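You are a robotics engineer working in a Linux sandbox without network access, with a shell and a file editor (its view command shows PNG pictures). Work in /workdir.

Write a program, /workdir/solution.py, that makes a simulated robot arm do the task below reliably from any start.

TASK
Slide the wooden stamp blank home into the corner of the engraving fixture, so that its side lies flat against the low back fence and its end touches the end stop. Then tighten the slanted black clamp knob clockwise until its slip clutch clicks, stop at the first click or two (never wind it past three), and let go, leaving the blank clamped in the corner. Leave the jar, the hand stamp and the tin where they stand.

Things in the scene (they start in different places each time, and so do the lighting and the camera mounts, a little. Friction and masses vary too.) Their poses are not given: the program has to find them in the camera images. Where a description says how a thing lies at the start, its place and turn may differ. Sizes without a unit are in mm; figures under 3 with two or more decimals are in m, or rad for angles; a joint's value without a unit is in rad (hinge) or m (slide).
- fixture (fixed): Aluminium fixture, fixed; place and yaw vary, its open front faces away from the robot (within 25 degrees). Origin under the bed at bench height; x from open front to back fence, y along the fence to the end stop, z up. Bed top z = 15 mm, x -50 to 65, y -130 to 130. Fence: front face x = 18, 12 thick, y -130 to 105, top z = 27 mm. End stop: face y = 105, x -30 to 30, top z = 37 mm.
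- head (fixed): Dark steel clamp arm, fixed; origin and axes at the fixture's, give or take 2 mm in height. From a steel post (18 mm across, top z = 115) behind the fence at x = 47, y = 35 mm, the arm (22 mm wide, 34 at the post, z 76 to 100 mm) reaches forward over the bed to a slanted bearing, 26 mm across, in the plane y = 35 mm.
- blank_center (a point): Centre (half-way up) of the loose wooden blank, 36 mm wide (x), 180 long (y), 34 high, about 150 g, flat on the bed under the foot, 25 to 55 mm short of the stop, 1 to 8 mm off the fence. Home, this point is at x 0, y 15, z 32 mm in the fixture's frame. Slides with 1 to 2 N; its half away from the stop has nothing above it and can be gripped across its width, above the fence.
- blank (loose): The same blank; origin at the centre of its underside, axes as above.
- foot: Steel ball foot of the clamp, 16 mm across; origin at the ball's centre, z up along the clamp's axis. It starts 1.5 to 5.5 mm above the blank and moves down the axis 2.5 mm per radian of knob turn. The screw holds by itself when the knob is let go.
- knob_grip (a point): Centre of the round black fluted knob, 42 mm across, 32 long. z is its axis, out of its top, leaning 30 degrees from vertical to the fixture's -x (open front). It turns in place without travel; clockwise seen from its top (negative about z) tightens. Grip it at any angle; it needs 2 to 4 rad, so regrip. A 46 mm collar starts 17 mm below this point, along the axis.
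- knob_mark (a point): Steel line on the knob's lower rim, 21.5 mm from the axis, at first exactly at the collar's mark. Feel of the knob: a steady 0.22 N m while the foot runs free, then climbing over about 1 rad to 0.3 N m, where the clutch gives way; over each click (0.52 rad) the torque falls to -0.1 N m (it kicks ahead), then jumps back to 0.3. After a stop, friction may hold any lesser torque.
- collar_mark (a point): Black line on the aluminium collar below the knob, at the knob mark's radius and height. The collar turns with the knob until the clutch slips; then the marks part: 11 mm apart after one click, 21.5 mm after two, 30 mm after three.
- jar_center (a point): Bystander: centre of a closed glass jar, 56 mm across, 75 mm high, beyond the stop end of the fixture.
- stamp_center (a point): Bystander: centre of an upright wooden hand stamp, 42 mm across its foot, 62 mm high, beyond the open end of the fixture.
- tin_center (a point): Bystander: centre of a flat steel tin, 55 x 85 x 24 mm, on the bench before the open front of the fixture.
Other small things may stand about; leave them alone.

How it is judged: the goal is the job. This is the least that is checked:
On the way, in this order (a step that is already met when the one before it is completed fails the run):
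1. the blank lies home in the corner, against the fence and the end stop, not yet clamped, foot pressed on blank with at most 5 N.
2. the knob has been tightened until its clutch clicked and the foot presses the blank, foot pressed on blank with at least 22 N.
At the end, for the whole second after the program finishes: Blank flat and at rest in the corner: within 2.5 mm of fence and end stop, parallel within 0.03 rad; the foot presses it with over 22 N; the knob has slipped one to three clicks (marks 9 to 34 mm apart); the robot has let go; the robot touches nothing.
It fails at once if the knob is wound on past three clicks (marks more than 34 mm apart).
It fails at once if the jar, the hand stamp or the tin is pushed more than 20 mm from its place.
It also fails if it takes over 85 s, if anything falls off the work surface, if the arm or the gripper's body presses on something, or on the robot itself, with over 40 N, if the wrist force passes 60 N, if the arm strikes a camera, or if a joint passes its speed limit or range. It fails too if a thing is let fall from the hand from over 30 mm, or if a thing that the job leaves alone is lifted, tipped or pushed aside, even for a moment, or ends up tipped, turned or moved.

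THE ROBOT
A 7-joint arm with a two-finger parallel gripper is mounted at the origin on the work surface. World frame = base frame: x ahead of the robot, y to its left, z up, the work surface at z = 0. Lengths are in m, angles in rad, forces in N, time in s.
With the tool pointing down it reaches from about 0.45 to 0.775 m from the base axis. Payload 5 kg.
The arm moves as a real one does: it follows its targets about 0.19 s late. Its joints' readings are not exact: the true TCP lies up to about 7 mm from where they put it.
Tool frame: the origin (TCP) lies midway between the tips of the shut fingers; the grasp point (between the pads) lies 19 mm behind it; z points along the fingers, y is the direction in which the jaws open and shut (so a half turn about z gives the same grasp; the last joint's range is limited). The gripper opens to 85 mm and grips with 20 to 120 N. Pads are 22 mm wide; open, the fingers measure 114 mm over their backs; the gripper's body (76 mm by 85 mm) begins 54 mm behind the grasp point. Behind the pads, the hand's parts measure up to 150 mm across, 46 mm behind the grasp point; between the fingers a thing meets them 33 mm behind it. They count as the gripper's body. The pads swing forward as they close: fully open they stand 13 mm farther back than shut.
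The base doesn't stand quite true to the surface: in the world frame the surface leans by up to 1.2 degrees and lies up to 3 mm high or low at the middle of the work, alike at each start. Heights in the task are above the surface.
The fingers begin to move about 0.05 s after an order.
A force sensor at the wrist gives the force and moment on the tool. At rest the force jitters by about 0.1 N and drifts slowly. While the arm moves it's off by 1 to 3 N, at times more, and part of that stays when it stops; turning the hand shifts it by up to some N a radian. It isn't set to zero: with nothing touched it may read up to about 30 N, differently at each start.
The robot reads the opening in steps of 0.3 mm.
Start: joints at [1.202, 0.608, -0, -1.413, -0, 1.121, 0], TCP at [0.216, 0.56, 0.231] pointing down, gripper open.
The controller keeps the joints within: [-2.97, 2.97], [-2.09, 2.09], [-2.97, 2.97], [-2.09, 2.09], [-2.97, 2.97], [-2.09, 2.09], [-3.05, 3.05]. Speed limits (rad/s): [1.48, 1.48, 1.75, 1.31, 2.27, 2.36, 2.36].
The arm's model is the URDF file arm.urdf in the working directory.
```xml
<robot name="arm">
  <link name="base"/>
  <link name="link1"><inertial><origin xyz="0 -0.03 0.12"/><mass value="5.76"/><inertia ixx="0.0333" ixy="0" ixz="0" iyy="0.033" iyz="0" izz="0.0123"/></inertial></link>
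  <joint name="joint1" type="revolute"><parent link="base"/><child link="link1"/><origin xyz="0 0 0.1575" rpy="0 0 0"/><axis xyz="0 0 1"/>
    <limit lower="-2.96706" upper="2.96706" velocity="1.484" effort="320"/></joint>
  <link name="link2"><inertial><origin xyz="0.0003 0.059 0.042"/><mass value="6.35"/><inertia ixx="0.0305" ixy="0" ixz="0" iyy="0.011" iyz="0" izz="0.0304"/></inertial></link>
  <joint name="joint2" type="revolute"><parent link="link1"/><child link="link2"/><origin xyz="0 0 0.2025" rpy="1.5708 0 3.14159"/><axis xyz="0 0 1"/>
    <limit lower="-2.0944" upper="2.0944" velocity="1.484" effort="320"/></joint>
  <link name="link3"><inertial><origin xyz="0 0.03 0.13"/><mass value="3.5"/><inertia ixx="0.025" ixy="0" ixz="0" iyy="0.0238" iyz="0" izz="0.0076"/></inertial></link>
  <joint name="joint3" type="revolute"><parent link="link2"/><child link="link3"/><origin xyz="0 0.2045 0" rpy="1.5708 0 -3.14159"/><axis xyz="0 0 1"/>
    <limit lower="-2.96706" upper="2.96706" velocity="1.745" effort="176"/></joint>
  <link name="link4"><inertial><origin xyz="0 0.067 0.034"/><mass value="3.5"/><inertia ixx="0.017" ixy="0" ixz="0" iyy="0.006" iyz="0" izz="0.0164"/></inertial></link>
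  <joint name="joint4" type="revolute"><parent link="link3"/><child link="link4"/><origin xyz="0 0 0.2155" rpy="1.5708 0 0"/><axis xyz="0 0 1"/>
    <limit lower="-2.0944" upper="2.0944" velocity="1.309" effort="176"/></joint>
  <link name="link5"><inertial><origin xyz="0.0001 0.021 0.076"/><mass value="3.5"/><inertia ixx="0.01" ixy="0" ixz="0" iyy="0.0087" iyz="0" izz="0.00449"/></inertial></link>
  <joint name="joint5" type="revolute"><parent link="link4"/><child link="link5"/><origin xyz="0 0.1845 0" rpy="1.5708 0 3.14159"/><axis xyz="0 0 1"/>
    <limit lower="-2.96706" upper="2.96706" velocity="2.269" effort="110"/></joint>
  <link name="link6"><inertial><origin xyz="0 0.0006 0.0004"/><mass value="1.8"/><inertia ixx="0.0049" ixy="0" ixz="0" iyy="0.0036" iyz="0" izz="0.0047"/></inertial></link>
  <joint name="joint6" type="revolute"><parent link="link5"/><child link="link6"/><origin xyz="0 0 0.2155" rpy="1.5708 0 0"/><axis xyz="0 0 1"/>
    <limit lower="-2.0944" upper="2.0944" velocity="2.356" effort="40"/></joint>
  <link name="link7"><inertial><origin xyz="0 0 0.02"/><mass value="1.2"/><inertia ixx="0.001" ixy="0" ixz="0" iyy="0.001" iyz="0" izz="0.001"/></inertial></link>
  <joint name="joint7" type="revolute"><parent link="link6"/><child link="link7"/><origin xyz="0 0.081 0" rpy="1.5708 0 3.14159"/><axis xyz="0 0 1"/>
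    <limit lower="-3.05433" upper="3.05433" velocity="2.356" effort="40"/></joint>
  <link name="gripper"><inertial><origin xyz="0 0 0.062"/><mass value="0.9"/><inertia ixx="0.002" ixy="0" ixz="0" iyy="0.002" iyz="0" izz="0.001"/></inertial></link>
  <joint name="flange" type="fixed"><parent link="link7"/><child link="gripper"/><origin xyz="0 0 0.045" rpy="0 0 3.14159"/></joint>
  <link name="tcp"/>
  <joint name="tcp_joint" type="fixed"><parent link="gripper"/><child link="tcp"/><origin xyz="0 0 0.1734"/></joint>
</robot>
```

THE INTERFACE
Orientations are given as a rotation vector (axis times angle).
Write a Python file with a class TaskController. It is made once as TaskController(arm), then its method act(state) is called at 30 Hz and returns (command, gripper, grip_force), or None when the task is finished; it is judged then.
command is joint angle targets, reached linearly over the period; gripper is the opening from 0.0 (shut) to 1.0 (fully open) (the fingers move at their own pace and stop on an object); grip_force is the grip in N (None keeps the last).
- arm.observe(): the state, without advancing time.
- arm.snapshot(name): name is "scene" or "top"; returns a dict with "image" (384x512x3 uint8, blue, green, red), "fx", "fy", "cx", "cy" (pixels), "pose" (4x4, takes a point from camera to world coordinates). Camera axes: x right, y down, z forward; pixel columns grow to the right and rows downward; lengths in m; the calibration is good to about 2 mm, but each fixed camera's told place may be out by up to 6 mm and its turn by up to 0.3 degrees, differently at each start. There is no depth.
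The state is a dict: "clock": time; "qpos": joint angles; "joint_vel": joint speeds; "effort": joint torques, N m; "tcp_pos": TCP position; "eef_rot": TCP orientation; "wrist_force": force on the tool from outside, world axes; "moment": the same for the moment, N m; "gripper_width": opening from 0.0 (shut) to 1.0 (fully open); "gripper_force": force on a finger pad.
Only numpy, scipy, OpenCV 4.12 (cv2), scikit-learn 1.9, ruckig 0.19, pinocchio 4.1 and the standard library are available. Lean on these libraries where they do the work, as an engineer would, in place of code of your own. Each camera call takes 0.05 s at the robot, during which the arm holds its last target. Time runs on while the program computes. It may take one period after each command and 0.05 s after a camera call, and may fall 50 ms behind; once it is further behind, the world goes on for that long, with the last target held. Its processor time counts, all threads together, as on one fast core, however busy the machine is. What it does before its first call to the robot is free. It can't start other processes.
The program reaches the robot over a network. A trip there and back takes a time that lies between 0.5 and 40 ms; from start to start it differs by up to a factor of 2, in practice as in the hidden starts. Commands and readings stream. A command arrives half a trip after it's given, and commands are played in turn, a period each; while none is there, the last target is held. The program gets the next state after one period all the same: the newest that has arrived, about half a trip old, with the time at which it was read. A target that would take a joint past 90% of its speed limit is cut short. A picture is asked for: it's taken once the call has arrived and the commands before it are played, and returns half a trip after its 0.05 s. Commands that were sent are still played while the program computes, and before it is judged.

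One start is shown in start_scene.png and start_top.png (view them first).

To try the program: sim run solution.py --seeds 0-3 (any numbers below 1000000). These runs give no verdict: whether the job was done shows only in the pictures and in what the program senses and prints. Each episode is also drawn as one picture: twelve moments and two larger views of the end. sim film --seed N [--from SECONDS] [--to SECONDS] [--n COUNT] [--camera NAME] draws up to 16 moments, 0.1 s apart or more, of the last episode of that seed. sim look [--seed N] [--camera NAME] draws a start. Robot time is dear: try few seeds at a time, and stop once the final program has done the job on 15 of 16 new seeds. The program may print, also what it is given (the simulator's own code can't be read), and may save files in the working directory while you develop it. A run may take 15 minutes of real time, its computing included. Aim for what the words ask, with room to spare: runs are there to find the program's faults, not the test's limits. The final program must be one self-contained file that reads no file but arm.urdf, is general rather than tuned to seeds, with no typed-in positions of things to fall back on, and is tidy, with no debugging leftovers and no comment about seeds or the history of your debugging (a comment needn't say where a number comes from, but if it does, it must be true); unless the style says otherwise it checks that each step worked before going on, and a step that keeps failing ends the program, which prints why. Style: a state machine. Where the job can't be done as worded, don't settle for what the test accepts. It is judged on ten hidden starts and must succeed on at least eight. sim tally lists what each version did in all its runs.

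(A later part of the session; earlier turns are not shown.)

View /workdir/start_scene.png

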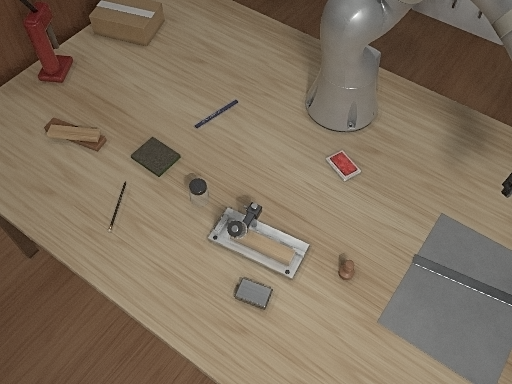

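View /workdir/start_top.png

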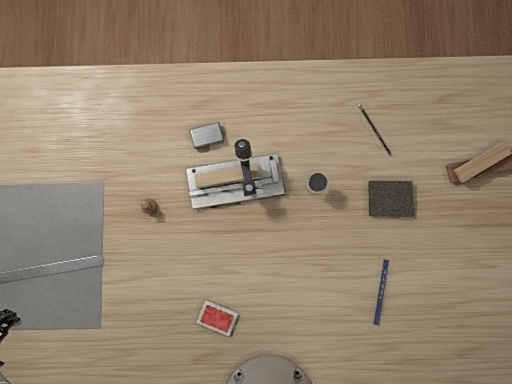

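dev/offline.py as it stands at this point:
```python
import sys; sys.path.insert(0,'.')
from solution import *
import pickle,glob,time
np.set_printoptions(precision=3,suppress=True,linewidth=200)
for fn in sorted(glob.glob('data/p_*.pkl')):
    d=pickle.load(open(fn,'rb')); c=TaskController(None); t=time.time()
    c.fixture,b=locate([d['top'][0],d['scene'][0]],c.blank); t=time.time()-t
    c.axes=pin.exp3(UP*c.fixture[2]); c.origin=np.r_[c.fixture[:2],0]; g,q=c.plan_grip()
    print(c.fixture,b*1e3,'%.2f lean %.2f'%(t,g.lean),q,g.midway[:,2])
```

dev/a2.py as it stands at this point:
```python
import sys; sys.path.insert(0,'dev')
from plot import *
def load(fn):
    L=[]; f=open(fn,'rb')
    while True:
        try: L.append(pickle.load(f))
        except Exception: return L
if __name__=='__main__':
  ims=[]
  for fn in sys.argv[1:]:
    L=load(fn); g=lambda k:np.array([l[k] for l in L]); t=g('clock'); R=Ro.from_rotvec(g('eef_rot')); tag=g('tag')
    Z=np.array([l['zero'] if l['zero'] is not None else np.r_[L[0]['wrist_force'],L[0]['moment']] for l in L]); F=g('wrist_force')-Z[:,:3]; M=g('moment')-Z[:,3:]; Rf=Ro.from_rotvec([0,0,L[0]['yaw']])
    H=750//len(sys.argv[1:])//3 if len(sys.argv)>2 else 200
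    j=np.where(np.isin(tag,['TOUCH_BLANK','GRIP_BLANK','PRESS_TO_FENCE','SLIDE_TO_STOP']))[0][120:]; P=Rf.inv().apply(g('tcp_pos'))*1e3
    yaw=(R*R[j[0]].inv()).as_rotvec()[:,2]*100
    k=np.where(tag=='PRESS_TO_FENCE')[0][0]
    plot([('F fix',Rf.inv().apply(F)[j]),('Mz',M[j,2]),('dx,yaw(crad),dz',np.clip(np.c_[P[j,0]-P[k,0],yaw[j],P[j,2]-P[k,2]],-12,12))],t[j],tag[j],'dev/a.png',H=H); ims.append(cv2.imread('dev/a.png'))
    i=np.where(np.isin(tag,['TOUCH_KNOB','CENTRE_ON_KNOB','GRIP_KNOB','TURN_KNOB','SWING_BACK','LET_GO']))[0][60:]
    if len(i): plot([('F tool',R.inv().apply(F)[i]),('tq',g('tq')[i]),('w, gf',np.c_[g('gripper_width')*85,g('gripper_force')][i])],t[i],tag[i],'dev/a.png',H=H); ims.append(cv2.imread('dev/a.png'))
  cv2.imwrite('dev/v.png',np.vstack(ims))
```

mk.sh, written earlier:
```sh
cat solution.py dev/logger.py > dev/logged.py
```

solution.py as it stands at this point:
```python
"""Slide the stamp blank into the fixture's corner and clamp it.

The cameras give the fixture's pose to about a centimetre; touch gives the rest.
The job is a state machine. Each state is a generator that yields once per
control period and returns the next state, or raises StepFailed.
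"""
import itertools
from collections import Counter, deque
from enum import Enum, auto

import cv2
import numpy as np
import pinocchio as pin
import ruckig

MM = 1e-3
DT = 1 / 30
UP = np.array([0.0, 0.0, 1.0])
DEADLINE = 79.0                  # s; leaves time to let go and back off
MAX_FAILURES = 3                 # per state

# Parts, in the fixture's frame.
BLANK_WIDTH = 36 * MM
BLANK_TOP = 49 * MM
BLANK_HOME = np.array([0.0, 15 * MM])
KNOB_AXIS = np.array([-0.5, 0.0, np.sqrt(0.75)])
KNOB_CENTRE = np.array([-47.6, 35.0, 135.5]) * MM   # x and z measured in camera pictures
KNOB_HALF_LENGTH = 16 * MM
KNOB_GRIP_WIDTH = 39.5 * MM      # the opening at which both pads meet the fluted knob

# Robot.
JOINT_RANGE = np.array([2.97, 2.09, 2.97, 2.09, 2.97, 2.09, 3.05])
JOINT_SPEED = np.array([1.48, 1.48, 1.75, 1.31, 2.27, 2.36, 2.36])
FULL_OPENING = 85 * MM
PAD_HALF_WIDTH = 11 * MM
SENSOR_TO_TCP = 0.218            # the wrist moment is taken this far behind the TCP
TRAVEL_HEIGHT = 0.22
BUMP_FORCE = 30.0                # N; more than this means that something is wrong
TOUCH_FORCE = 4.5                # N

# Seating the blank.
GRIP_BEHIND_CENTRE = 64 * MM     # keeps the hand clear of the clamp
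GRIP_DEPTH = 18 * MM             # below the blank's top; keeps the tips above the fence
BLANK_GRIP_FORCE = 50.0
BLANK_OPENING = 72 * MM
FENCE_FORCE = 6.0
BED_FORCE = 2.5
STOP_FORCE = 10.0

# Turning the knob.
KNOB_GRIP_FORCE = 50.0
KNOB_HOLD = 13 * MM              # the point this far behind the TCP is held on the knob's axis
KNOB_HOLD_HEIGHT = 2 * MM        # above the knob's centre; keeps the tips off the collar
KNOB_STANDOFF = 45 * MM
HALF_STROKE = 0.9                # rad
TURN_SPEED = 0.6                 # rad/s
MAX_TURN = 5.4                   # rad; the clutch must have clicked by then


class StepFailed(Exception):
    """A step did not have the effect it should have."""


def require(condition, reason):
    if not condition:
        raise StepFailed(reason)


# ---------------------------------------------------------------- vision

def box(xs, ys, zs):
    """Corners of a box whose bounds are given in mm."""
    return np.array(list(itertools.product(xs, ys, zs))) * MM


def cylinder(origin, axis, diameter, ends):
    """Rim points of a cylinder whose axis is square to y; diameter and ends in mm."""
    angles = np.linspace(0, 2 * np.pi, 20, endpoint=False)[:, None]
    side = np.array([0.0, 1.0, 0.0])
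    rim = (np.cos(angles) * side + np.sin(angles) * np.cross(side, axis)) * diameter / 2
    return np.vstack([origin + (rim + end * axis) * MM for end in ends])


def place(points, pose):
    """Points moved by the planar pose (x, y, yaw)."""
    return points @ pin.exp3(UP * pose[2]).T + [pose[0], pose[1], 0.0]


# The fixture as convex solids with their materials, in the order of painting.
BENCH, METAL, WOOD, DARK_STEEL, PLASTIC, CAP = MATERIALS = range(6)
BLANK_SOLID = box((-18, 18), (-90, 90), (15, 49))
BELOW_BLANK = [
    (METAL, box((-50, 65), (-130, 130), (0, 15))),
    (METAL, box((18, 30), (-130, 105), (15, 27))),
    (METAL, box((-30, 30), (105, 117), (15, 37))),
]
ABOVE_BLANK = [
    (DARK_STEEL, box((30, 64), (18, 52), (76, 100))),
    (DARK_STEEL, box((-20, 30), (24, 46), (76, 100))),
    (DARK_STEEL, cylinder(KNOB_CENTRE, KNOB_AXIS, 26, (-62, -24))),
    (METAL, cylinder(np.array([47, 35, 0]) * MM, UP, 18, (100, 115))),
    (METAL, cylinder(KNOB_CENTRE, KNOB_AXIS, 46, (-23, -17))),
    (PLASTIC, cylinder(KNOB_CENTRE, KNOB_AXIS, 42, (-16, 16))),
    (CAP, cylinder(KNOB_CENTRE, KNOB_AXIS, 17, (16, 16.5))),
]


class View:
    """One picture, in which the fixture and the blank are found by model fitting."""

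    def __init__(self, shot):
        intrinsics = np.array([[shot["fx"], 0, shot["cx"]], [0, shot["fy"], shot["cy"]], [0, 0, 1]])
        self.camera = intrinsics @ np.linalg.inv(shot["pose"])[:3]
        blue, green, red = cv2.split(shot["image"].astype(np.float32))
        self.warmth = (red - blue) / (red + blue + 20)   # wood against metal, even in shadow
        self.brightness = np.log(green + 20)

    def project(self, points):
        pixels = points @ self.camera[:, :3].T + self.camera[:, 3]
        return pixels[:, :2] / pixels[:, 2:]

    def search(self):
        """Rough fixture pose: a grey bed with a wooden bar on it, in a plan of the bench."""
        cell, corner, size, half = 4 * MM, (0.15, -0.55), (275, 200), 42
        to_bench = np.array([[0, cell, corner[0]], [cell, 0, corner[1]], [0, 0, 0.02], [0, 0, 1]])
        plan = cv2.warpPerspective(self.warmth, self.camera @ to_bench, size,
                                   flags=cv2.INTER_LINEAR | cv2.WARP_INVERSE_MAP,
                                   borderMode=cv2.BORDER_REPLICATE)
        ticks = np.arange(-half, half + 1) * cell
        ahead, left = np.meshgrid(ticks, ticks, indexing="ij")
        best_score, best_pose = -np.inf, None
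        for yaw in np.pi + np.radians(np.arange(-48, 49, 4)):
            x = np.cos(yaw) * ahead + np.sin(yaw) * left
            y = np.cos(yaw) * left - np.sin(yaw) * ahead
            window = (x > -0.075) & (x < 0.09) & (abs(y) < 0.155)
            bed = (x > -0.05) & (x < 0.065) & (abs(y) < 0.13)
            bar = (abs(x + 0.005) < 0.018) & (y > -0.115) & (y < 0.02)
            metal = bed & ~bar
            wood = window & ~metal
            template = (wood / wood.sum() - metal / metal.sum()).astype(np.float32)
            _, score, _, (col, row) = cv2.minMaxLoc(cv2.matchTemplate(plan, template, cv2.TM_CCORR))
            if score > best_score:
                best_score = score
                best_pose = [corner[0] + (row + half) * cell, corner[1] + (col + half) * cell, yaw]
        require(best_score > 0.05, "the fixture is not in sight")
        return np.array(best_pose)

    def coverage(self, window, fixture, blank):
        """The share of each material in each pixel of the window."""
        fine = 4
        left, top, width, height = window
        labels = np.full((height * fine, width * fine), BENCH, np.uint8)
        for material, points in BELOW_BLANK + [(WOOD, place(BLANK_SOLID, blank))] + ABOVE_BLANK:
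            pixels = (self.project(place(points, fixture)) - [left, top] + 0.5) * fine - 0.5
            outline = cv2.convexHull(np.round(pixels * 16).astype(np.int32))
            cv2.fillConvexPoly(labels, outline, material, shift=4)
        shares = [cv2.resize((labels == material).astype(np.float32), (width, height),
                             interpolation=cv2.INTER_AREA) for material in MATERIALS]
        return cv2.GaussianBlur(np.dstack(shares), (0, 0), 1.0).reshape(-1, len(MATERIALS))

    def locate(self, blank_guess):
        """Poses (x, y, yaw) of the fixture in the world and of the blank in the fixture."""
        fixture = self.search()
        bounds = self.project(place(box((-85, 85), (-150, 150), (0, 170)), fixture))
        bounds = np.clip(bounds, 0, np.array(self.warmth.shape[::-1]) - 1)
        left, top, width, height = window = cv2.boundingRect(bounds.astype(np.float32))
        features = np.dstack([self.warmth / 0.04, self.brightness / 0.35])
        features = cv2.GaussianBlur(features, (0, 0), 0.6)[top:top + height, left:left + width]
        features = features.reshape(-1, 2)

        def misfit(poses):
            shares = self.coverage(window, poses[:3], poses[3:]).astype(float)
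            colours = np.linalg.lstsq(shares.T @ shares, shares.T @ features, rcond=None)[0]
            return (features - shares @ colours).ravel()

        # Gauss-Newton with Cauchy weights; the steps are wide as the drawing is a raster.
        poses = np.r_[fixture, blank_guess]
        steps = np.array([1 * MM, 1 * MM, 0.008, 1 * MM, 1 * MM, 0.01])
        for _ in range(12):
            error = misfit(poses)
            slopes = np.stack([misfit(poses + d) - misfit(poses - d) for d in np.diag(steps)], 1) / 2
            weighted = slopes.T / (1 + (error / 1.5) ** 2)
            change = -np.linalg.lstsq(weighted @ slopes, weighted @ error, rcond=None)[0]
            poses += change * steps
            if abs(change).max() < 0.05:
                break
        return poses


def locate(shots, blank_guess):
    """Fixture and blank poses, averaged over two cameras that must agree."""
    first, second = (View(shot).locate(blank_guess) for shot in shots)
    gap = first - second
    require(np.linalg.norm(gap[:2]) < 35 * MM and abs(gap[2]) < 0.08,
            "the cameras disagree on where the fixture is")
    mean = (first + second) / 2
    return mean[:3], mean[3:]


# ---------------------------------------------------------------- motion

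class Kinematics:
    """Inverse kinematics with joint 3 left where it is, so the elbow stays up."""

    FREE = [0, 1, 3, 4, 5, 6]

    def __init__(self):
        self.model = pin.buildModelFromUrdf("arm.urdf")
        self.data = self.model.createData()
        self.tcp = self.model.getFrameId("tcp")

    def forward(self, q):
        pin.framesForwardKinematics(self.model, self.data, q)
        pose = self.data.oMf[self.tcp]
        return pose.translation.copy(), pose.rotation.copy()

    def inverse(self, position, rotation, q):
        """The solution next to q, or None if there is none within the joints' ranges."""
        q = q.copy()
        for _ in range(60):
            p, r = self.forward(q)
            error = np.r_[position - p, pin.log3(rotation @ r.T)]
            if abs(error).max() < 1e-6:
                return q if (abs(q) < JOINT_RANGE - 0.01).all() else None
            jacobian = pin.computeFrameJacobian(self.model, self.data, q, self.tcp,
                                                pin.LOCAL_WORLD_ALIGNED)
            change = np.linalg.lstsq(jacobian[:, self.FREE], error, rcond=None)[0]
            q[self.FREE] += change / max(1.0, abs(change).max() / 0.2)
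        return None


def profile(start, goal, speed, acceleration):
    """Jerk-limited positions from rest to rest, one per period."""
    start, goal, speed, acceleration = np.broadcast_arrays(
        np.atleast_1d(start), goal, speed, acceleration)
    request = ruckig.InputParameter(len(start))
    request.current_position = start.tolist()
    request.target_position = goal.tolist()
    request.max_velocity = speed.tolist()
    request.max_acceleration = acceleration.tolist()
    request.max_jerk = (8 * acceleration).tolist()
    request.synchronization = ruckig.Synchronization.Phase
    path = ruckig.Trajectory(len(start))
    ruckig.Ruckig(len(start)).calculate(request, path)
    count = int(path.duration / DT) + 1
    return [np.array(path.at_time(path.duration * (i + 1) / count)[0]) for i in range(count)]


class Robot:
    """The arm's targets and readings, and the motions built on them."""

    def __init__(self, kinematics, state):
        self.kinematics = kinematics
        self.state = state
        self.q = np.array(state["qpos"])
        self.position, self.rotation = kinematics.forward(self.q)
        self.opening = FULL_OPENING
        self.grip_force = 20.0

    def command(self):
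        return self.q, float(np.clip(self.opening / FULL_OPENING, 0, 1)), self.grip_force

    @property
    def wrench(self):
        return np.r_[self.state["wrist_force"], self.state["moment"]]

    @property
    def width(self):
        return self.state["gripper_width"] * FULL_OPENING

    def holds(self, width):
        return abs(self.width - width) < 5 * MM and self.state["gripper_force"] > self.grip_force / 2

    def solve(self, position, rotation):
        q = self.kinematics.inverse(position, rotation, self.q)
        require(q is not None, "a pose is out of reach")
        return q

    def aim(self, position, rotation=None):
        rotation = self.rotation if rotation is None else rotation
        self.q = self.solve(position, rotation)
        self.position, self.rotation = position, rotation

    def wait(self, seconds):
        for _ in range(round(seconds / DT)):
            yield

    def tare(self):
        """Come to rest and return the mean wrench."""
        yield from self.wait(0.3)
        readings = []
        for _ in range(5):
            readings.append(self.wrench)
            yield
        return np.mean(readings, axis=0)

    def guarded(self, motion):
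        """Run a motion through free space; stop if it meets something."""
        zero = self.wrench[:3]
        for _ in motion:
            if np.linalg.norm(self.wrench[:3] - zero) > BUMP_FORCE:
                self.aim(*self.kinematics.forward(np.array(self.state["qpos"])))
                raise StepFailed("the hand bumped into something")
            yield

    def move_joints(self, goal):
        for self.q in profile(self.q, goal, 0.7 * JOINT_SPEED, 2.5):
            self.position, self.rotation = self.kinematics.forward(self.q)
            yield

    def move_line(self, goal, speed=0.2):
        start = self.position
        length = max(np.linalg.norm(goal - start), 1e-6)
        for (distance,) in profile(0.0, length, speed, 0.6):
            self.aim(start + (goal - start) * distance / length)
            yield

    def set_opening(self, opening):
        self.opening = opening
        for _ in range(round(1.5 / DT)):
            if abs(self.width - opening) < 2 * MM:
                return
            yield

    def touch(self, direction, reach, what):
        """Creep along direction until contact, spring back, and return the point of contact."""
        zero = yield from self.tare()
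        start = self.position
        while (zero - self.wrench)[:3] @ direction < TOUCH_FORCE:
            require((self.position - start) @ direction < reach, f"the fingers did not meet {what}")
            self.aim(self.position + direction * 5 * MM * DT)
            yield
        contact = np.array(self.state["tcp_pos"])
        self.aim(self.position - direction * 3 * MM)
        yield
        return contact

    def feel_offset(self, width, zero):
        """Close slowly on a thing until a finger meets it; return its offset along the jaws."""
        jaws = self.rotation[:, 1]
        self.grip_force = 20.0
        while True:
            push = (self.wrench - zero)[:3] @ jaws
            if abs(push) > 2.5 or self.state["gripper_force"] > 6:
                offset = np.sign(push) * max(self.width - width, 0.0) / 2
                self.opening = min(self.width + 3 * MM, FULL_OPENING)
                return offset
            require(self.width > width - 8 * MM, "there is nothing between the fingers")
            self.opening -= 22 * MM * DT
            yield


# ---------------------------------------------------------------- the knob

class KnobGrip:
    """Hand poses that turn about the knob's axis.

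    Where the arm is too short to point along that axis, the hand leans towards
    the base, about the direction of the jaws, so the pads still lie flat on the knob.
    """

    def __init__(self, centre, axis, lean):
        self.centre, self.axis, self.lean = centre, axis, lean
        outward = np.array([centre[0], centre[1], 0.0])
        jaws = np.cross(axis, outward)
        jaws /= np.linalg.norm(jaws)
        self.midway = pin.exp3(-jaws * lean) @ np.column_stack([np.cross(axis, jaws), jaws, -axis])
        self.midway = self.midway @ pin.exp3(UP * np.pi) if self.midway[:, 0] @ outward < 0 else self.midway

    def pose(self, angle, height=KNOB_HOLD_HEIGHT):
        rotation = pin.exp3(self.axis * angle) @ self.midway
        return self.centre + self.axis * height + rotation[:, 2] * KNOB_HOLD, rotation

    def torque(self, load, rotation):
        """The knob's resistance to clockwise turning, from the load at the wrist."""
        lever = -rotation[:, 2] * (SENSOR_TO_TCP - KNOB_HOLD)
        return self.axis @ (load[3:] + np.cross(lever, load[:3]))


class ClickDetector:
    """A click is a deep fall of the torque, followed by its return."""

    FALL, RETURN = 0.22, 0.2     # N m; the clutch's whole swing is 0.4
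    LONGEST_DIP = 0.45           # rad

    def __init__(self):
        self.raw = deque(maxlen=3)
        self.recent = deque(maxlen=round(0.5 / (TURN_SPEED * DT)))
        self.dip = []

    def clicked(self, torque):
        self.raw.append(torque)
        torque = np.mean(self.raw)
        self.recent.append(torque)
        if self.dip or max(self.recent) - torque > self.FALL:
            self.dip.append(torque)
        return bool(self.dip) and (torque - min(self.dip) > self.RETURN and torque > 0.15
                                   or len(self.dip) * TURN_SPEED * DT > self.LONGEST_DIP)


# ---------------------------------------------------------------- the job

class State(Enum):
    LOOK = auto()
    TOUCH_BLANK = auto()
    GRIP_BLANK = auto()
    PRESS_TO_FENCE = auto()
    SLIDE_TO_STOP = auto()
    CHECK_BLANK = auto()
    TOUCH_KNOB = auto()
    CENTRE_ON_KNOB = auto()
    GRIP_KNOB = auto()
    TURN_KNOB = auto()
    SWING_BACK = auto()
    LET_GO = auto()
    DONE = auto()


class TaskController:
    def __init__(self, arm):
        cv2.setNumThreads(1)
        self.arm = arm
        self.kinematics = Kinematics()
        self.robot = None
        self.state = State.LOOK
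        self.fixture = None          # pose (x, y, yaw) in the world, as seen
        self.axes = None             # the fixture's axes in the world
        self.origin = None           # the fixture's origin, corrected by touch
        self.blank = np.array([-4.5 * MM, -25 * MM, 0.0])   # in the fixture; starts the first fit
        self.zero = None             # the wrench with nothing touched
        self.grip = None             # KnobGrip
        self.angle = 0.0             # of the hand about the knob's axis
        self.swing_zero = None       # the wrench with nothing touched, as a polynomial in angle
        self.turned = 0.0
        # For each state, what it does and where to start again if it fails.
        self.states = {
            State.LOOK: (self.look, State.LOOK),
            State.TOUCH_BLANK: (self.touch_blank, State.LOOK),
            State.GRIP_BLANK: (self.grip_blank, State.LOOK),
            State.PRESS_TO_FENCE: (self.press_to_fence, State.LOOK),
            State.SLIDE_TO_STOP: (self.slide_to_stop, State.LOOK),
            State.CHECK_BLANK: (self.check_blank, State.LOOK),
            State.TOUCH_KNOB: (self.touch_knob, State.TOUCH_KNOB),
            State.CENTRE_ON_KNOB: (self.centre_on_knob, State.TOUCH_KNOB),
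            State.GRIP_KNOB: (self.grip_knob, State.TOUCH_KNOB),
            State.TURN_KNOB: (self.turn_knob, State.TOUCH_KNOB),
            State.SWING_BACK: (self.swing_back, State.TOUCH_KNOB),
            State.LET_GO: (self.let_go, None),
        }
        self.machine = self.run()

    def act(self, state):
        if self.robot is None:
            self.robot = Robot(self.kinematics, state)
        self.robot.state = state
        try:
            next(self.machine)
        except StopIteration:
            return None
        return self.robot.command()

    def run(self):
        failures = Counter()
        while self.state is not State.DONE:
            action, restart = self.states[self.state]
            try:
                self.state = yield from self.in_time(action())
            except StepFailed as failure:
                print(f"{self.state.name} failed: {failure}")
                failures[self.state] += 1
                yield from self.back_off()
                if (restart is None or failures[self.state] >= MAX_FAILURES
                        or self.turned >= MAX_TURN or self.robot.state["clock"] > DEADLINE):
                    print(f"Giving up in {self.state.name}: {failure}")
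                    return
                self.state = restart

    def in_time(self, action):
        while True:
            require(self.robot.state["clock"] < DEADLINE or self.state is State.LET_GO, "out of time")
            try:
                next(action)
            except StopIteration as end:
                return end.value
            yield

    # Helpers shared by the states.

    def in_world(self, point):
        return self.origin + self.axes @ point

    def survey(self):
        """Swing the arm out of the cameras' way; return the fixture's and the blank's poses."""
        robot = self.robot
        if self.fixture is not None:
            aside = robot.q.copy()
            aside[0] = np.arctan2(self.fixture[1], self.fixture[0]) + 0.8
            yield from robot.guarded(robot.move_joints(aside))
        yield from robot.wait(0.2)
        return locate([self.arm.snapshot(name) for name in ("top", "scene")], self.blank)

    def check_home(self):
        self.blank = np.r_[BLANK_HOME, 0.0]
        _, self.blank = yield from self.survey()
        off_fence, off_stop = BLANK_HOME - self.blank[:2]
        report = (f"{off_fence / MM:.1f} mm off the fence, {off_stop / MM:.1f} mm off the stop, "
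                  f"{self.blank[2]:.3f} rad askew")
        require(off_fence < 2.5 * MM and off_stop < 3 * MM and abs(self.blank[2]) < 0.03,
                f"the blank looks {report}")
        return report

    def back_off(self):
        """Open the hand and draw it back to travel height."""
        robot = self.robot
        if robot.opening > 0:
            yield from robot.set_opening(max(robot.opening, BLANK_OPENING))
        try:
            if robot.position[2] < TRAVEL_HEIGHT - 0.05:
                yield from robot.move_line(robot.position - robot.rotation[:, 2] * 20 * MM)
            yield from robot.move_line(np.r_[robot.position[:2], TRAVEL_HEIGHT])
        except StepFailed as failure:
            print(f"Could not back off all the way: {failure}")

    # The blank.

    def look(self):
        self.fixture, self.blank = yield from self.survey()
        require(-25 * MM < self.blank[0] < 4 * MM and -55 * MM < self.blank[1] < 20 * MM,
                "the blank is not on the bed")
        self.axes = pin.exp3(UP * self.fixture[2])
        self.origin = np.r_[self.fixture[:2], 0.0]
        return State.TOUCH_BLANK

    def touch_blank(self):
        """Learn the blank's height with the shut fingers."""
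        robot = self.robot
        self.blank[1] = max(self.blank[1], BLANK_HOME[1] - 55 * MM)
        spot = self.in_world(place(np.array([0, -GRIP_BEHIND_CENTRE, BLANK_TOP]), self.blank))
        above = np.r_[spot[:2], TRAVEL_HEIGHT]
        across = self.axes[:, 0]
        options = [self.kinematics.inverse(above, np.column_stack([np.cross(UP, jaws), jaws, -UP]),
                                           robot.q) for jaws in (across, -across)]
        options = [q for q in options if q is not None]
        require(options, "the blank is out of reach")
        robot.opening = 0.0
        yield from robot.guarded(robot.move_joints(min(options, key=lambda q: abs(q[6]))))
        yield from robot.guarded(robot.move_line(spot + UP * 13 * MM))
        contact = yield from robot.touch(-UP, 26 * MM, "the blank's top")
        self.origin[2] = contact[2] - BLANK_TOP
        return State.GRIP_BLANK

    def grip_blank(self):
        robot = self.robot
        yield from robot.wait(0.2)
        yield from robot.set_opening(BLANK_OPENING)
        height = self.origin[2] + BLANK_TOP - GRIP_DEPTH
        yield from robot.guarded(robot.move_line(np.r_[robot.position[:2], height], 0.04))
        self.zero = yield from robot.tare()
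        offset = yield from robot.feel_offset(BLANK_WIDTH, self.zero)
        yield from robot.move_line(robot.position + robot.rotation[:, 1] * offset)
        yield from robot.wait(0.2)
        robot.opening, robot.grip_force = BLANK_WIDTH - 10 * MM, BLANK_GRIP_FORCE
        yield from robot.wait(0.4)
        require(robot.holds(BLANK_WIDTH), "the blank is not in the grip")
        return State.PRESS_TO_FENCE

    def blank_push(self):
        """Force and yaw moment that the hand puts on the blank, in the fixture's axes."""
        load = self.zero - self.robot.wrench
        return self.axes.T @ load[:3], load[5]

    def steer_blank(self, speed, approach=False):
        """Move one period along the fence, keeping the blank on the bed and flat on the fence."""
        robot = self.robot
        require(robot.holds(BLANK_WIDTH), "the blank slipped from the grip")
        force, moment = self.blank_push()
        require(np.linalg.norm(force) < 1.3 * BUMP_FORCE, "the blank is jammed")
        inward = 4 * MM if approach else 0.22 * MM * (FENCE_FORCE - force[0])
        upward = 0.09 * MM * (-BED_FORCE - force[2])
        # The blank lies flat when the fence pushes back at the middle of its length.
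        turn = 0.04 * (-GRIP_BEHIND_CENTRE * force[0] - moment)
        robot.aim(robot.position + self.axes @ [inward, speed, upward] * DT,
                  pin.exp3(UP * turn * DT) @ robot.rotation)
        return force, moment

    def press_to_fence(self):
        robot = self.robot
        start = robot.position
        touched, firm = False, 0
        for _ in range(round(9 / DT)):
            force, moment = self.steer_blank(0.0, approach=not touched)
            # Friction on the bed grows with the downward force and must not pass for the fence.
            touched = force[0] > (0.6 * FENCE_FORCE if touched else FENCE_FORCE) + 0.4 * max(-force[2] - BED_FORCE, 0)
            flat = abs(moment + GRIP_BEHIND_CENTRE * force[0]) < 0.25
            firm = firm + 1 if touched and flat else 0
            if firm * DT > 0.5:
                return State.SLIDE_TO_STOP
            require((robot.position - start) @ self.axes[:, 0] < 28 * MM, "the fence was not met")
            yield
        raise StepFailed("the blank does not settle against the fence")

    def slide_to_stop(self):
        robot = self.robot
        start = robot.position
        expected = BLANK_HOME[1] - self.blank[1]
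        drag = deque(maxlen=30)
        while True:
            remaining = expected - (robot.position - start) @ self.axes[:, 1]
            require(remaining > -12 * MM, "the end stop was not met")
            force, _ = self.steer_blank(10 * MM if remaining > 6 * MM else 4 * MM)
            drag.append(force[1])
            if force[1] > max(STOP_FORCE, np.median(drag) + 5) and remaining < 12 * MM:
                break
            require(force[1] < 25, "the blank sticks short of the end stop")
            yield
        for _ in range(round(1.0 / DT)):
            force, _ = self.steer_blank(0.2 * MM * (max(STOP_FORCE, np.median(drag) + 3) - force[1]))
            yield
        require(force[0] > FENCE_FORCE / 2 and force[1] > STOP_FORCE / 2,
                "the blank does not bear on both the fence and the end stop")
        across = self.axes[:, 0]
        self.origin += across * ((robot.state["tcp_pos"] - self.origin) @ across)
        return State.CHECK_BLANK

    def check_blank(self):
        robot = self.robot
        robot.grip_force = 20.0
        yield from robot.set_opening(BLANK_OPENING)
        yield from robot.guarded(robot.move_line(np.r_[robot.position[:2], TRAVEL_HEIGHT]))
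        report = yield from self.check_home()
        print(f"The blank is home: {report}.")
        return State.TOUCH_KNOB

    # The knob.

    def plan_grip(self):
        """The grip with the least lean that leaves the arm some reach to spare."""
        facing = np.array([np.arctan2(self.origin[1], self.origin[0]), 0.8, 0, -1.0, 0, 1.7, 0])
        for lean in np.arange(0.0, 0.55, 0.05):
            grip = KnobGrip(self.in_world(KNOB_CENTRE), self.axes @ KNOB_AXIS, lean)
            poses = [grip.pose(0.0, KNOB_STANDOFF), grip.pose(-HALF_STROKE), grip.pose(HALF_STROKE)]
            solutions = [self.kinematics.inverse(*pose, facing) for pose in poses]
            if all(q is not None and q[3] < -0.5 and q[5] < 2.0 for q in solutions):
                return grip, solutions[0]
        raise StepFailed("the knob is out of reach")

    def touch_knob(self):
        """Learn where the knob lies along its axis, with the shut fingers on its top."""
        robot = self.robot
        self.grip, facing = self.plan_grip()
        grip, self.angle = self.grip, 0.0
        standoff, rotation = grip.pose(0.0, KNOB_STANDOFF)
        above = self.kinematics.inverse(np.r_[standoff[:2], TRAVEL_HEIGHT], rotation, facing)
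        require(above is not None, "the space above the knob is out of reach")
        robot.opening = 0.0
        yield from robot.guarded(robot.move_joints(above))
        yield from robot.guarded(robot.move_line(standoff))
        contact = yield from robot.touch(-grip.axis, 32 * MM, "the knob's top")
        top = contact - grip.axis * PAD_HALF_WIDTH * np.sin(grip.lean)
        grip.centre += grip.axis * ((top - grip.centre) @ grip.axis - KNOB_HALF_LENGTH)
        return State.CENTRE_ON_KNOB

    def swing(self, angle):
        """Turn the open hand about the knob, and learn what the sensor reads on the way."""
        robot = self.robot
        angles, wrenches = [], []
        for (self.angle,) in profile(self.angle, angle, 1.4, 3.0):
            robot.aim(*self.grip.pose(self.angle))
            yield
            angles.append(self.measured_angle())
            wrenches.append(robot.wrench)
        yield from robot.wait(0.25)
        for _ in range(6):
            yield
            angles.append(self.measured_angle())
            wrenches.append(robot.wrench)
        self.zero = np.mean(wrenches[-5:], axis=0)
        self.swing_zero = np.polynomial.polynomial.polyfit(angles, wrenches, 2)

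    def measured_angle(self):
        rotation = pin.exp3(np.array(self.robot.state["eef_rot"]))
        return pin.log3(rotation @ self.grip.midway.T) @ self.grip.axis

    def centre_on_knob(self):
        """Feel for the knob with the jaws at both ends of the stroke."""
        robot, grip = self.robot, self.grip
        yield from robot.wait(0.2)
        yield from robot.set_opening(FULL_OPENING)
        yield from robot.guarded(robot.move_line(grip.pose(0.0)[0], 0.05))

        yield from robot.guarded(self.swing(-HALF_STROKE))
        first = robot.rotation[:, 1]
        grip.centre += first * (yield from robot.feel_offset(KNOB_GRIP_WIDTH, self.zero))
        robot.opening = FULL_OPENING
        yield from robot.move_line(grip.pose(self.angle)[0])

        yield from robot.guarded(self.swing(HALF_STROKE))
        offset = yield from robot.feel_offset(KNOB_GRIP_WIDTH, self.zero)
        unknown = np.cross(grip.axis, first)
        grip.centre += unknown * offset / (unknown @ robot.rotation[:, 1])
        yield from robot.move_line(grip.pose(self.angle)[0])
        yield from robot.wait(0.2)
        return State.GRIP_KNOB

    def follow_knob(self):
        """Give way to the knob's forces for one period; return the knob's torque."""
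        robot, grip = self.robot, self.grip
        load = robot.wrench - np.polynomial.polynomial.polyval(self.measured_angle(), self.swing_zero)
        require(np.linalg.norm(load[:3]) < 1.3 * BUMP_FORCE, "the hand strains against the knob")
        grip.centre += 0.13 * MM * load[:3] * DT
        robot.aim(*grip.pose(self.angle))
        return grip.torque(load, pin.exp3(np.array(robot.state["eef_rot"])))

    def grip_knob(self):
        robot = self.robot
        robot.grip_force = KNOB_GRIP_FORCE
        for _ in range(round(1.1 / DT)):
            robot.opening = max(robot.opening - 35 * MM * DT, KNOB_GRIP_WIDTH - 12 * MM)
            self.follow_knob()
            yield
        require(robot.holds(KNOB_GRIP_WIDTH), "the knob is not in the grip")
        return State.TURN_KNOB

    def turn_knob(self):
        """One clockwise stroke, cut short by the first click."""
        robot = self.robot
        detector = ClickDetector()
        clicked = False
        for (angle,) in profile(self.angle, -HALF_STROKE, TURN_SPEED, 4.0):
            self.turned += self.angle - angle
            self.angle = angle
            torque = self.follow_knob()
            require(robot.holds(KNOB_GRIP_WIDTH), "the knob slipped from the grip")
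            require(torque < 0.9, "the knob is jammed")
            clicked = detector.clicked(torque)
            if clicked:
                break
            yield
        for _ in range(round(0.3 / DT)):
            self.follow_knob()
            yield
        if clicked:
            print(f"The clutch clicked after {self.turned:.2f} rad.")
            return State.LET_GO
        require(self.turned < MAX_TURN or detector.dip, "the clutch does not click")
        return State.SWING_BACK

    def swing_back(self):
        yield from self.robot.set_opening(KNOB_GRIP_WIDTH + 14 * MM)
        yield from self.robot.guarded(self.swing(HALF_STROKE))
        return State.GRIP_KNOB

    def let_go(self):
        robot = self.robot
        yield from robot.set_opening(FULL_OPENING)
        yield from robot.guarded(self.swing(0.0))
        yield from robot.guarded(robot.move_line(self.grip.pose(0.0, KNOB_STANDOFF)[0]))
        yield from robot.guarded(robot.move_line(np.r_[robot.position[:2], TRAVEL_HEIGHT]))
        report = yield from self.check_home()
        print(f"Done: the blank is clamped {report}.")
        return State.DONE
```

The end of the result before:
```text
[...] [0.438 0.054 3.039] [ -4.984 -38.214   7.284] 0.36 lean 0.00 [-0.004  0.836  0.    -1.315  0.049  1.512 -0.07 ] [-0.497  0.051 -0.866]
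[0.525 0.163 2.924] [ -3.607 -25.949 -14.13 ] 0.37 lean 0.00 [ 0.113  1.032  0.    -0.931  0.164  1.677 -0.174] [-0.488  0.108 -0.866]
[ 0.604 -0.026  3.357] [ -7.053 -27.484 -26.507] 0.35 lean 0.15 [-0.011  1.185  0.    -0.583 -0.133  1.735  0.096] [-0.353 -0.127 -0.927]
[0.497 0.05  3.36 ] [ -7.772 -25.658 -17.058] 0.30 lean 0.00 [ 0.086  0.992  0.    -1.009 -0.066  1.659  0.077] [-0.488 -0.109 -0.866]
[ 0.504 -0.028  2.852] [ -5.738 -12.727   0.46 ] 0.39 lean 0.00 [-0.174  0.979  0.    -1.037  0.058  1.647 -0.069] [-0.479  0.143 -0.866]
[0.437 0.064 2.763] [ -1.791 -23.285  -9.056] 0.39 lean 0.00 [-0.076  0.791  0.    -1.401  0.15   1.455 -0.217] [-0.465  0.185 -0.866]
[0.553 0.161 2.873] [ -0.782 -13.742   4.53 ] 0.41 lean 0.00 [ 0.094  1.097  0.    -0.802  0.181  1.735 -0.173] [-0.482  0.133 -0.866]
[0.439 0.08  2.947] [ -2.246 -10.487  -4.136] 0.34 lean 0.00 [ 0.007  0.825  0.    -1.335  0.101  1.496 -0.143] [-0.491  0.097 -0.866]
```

```bash
cd /workdir; python3 - <<'E'
s=open('solution.py').read()
def rep(a,b):
    global s
    assert s.count(a)==1,a
    s=s.replace(a,b)
rep('''        outward = np.array([centre[0], centre[1], 0.0])
        jaws = np.cross(axis, outward)
''','''        jaws = np.cross([centre[0], centre[1], 0.0], axis)
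''')
rep('''pin.exp3(-jaws * lean)''','pin.exp3(jaws * lean)')
rep('''        self.midway = self.midway @ pin.exp3(UP * np.pi) if self.midway[:, 0] @ outward < 0 else self.midway
''','')
rep('''            poses += change * steps
''','''            poses += change * steps
            # Past the bed's edge the blank's end would be lost against the wooden bench.
            poses[4] = max(poses[4], BLANK_HOME[1] - LONGEST_SLIDE)
''')
rep('''        self.blank[1] = max(self.blank[1], BLANK_HOME[1] - 55 * MM)
''','')
rep('''-55 * MM < self.blank[1] < 20 * MM,
                "the''','''self.blank[1] < 20 * MM,
                "the''')
rep('''KNOB_AXIS = np''','''LONGEST_SLIDE = 55 * MM
KNOB_AXIS = np''')
open('solution.py','w').write(s)
E
OMP_NUM_THREADS=1 python3 dev/offline.py | head -3; sh dev/mk.sh; sim run dev/logged.py --seeds 1-2
```

```text
[0.54  0.024 3.499] [ -4.437 -40.    -10.068] 0.39 lean 0.00 [ 0.087  1.104  0.    -0.789 -0.136  1.755  0.132] [-0.468 -0.175 -0.866]
[0.655 0.07  2.751] [ -3.925 -13.259 -18.117] 0.42 lean 0.20 [-0.063  1.208  0.    -0.529  0.198  1.702 -0.127] [-0.277  0.213 -0.937]
[0.512 0.011 2.813] [ -6.375 -21.424 -17.569] 0.39 lean 0.00 [-0.129  0.975  0.    -1.044  0.1    1.637 -0.118] [-0.473  0.161 -0.866]
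seed 1: ran (57.48 s, 1.1 s of it while the program computed)
  peaks (forces smoothed over 0.04 s; joint_speed as a share of its limit): {'wrist_N': 19.71, 'joint_speed': 0.68}
  printed:
    data/r_539_23.pkl [0.54  0.024 3.496] [-0.004  -0.04   -0.0074]
    The blank is home: 1.1 mm off the fence, 0.1 mm off the stop, -0.003 rad askew.
    lean 0.00 knob shift [-1.4  8.4  7.8] origin [ 5.5 -0.  -0.1]
    The clutch clicked after 3.35 rad.
    Done: the blank is clamped 0.8 mm off the fence, -0.1 mm off the stop, -0.001 rad askew.
seed 2: ran (54.77 s, 1.09 s of it while the program computed)
  peaks (forces smoothed over 0.04 s; joint_speed as a share of its limit): {'wrist_N': 19.01, 'joint_speed': 0.69}
  printed:
    data/r_511_10.pkl [0.512 0.011 2.81 ] [-0.0062 -0.0215 -0.0155]
    The blank is home: 0.6 mm off the fence, 0.3 mm off the stop, 0.002 rad askew.
    lean 0.00 knob shift [-0.6  8.7  4.5] origin [2.8 0.  0.6]
    The clutch clicked after 2.49 rad.
    Done: the blank is clamped 0.2 mm off the fence, 0.1 mm off the stop, 0.003 rad askew.
seed 1 drawn, picture: /workdir/pics/film_18_1.png
seed 2 drawn, picture: /workdir/pics/film_18_2.png
2 run
```

```bash
cd /workdir; python3 dev/a2.py data/r_539_23.pkl
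```

View /workdir/dev/v.png

View /workdir/pics/film_18_1.png

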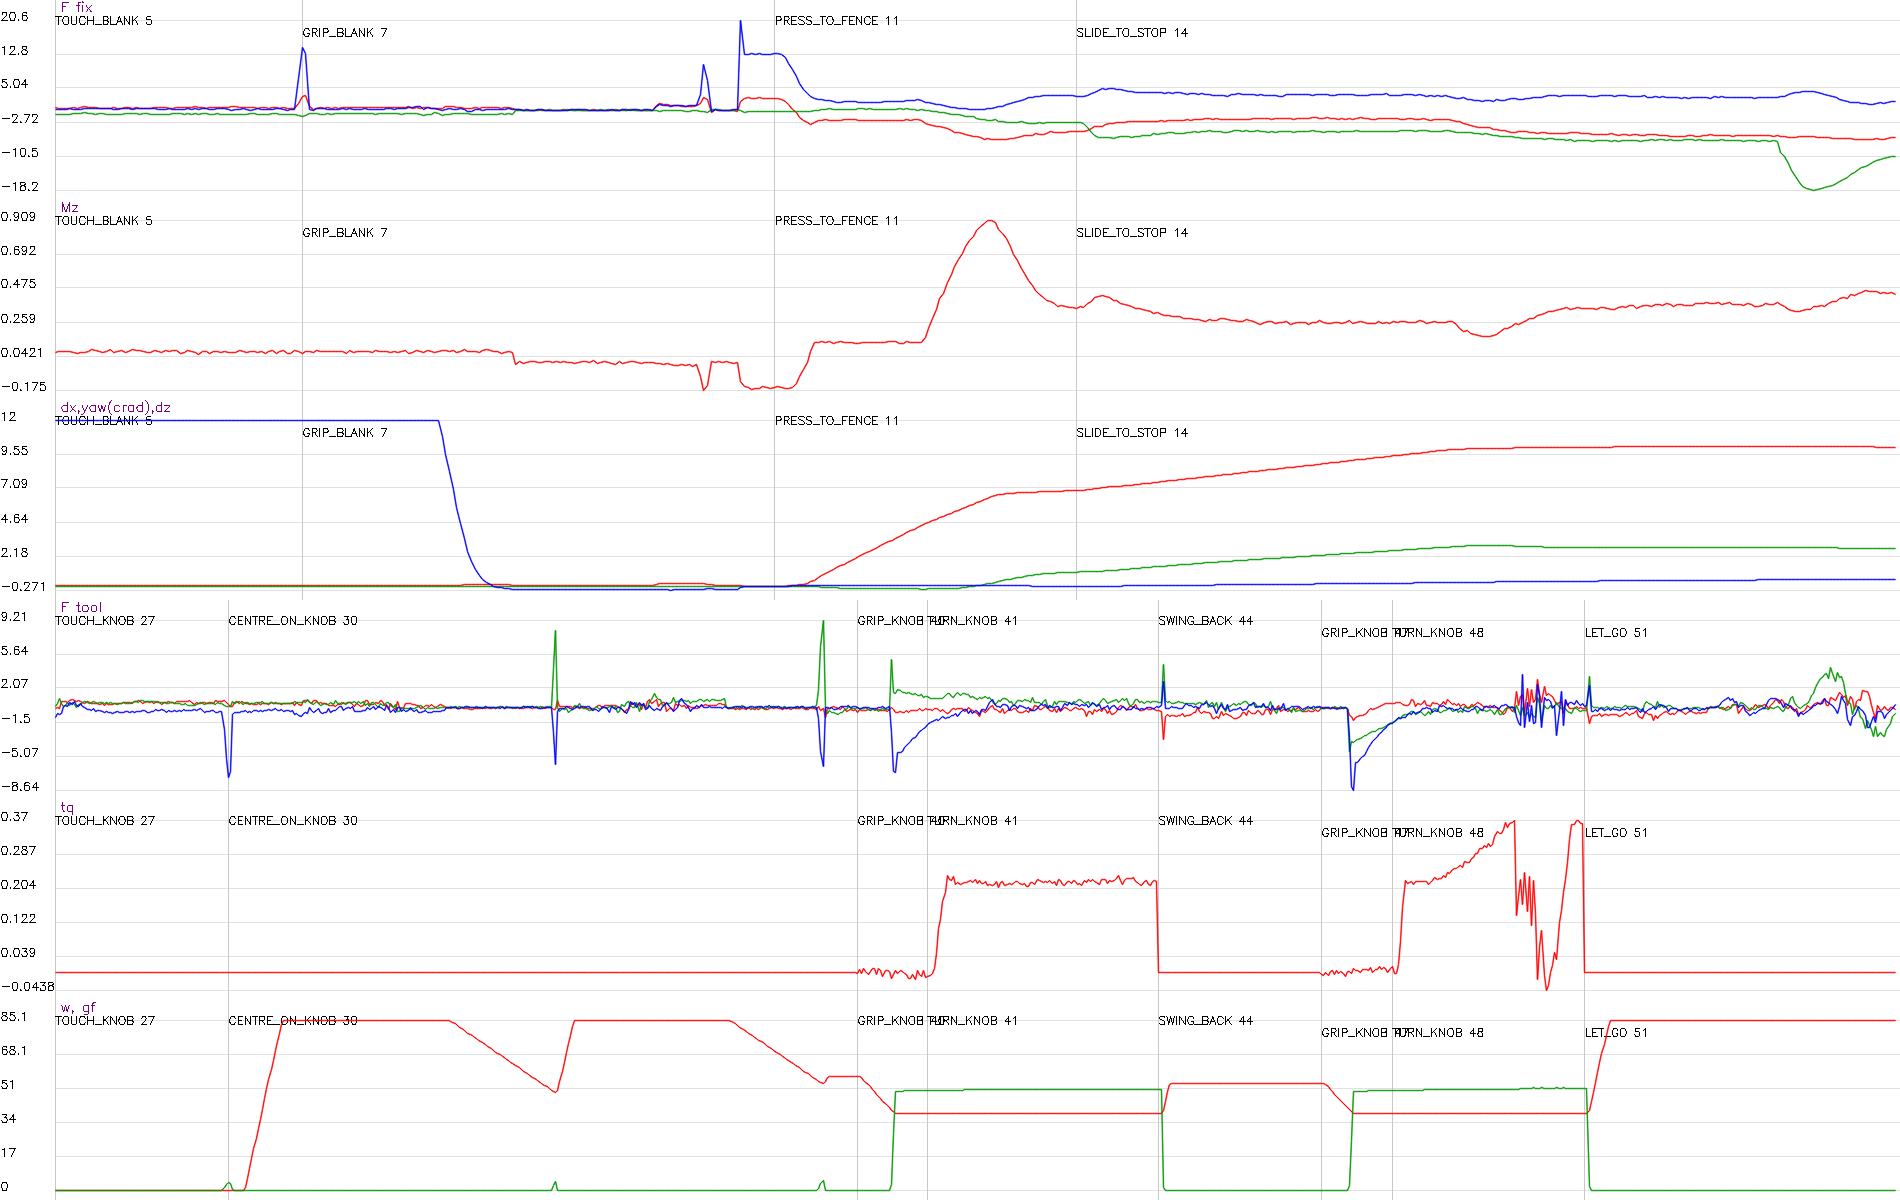

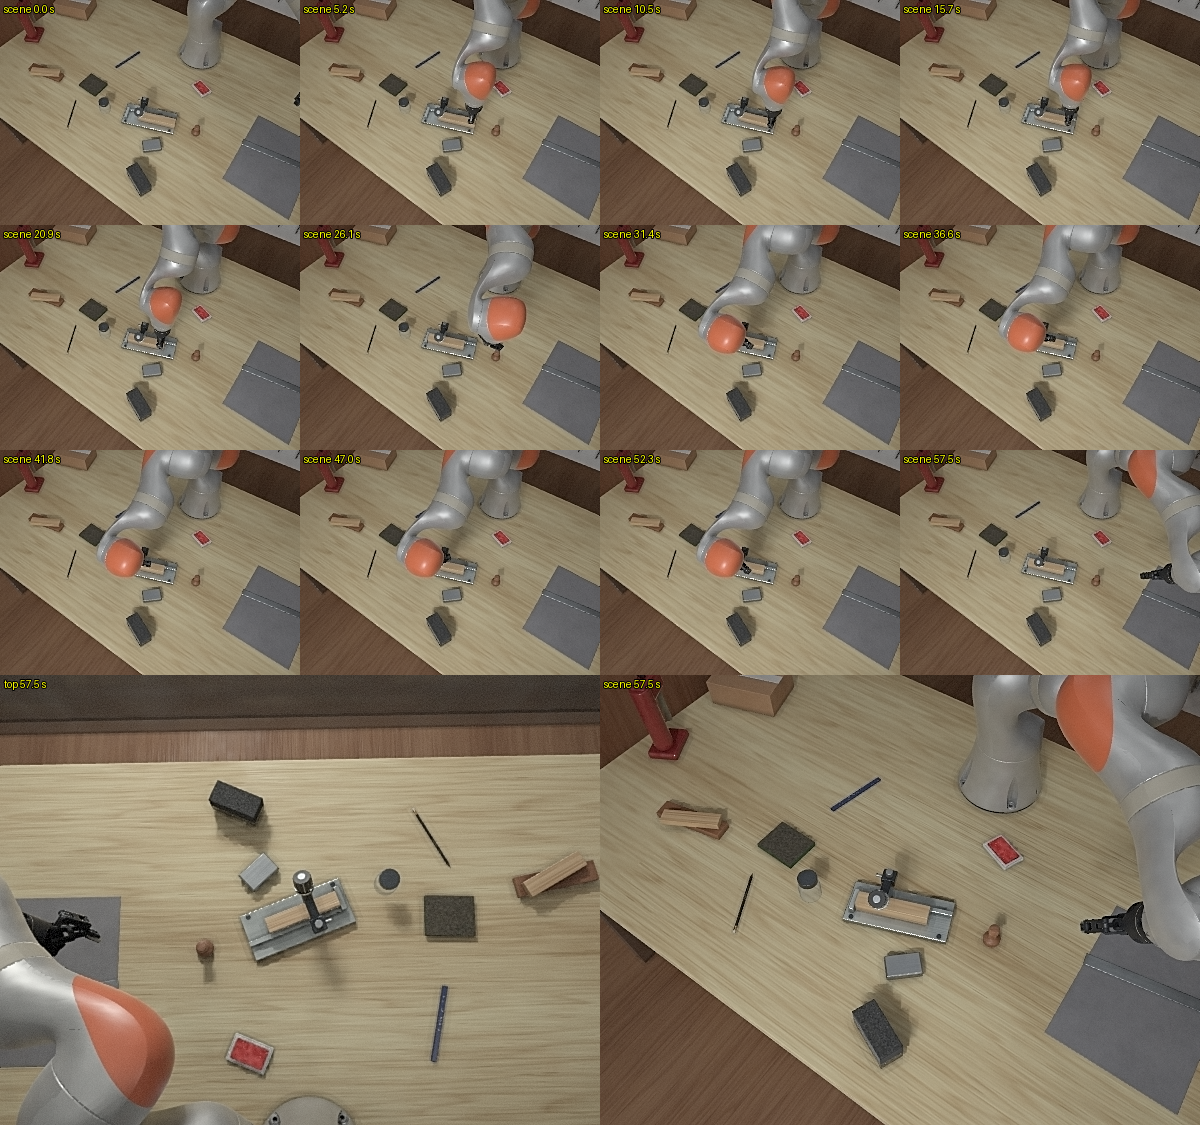

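```bash
cd /workdir; python3 - <<'E'
s=open('solution.py').read()
def rep(a,b):
    global s
    assert s.count(a)==1,a
    s=s.replace(a,b)
rep('''FENCE_FORCE = 6.0
BED_FORCE = 2.5
''','''SEATING_FORCE = 10.0             # N; well above the friction on the bed
FENCE_FORCE = 6.0                # while sliding
BED_FORCE = 2.0
''')
rep('KNOB_STANDOFF = 45','KNOB_STANDOFF = 49')
rep('32 * MM, "the knob','36 * MM, "the knob')
a=s.index('    def steer_blank'); b=s.index('    def slide_to_stop')
s=s[:a]+'''    def steer_blank(self, speed, fence_force=FENCE_FORCE, feed=0.0):
        """One period at speed along the fence, with the blank kept on the bed and on the fence."""
        robot = self.robot
        require(robot.holds(BLANK_WIDTH), "the blank slipped from the grip")
        force, moment = self.blank_push()
        require(np.linalg.norm(force) < STRAIN_FORCE, "the blank is jammed")
        inward = feed + 0.22 * MM * (fence_force - force[0])
        upward = 0.09 * MM * (-BED_FORCE - force[2])
        # The blank lies flat when the fence pushes back at the middle of its length.
        skew = moment + GRIP_BEHIND_CENTRE * force[0]
        robot.aim(robot.position + self.axes @ [inward, speed, upward] * DT,
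                  pin.exp3(-UP * 0.04 * skew * DT) @ robot.rotation)
        return force, skew

    def press_to_fence(self):
        robot = self.robot
        start = robot.position
        touching, settled = False, 0.0
        for _ in range(round(10 / DT)):
            force, skew = self.steer_blank(0.0, SEATING_FORCE, 0.0 if touching else 2.5 * MM)
            touching = force[0] > 0.85 * SEATING_FORCE
            settled = settled + DT if touching and abs(skew) < 0.2 else 0.0
            if settled > 0.5:
                return State.SLIDE_TO_STOP
            require((robot.position - start) @ self.axes[:, 0] < 28 * MM, "the fence was not met")
            yield
        raise StepFailed("the blank does not settle against the fence")

'''+s[b:]
rep('< 1.3 * BUMP_FORCE, "the hand strains','< STRAIN_FORCE, "the hand strains')
rep('''BUMP_FORCE = 30.0                # N; more than this means that something is wrong
''','''BUMP_FORCE = 25.0                # N; the most allowed in free space
STRAIN_FORCE = 38.0              # N; the most allowed while holding something
''')
open('solution.py','w').write(s)
E
sh dev/mk.sh; sim run dev/logged.py --seeds 0,8 || sim run dev/logged.py --seeds 0; ls data/r_*
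```

```text
seed 0: ran (47.51 s, 1.23 s of it while the program computed)
  peaks (forces smoothed over 0.04 s; joint_speed as a share of its limit): {'wrist_N': 17.42, 'joint_speed': 0.69}
  printed:
    data/r_654_70.pkl [0.655 0.07  2.75 ] [-0.0039 -0.0131 -0.0163]
    The blank is home: 0.3 mm off the fence, 0.5 mm off the stop, -0.005 rad askew.
    lean 0.25 knob shift [0.1 3.7 4.2] origin [-2.4  0.   2.3]
    The clutch clicked after 1.15 rad.
    Done: the blank is clamped -0.1 mm off the fence, 0.7 mm off the stop, 0.001 rad askew.
seed 8: ran (52.31 s, 0.9 s of it while the program computed)
  peaks (forces smoothed over 0.04 s; joint_speed as a share of its limit): {'wrist_N': 18.74, 'joint_speed': 0.69}
  printed:
    data/r_496_49.pkl [0.497 0.05  3.361] [-0.0078 -0.0257 -0.017 ]
    The blank is home: 1.0 mm off the fence, -0.3 mm off the stop, -0.007 rad askew.
    lean 0.00 knob shift [-2.   0.2  6.2] origin [ 5.3  0.  -0.4]
    The clutch clicked after 1.31 rad.
    Done: the blank is clamped 1.9 mm off the fence, -0.2 mm off the stop, -0.006 rad askew.
seed 0 drawn, picture: /workdir/pics/film_20_0.png
seed 8 drawn, picture: /workdir/pics/film_20_8.png
2 run
data/r_496_49.pkl
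data/r_511_10.pkl
data/r_539_23.pkl
data/r_654_70.pkl
```

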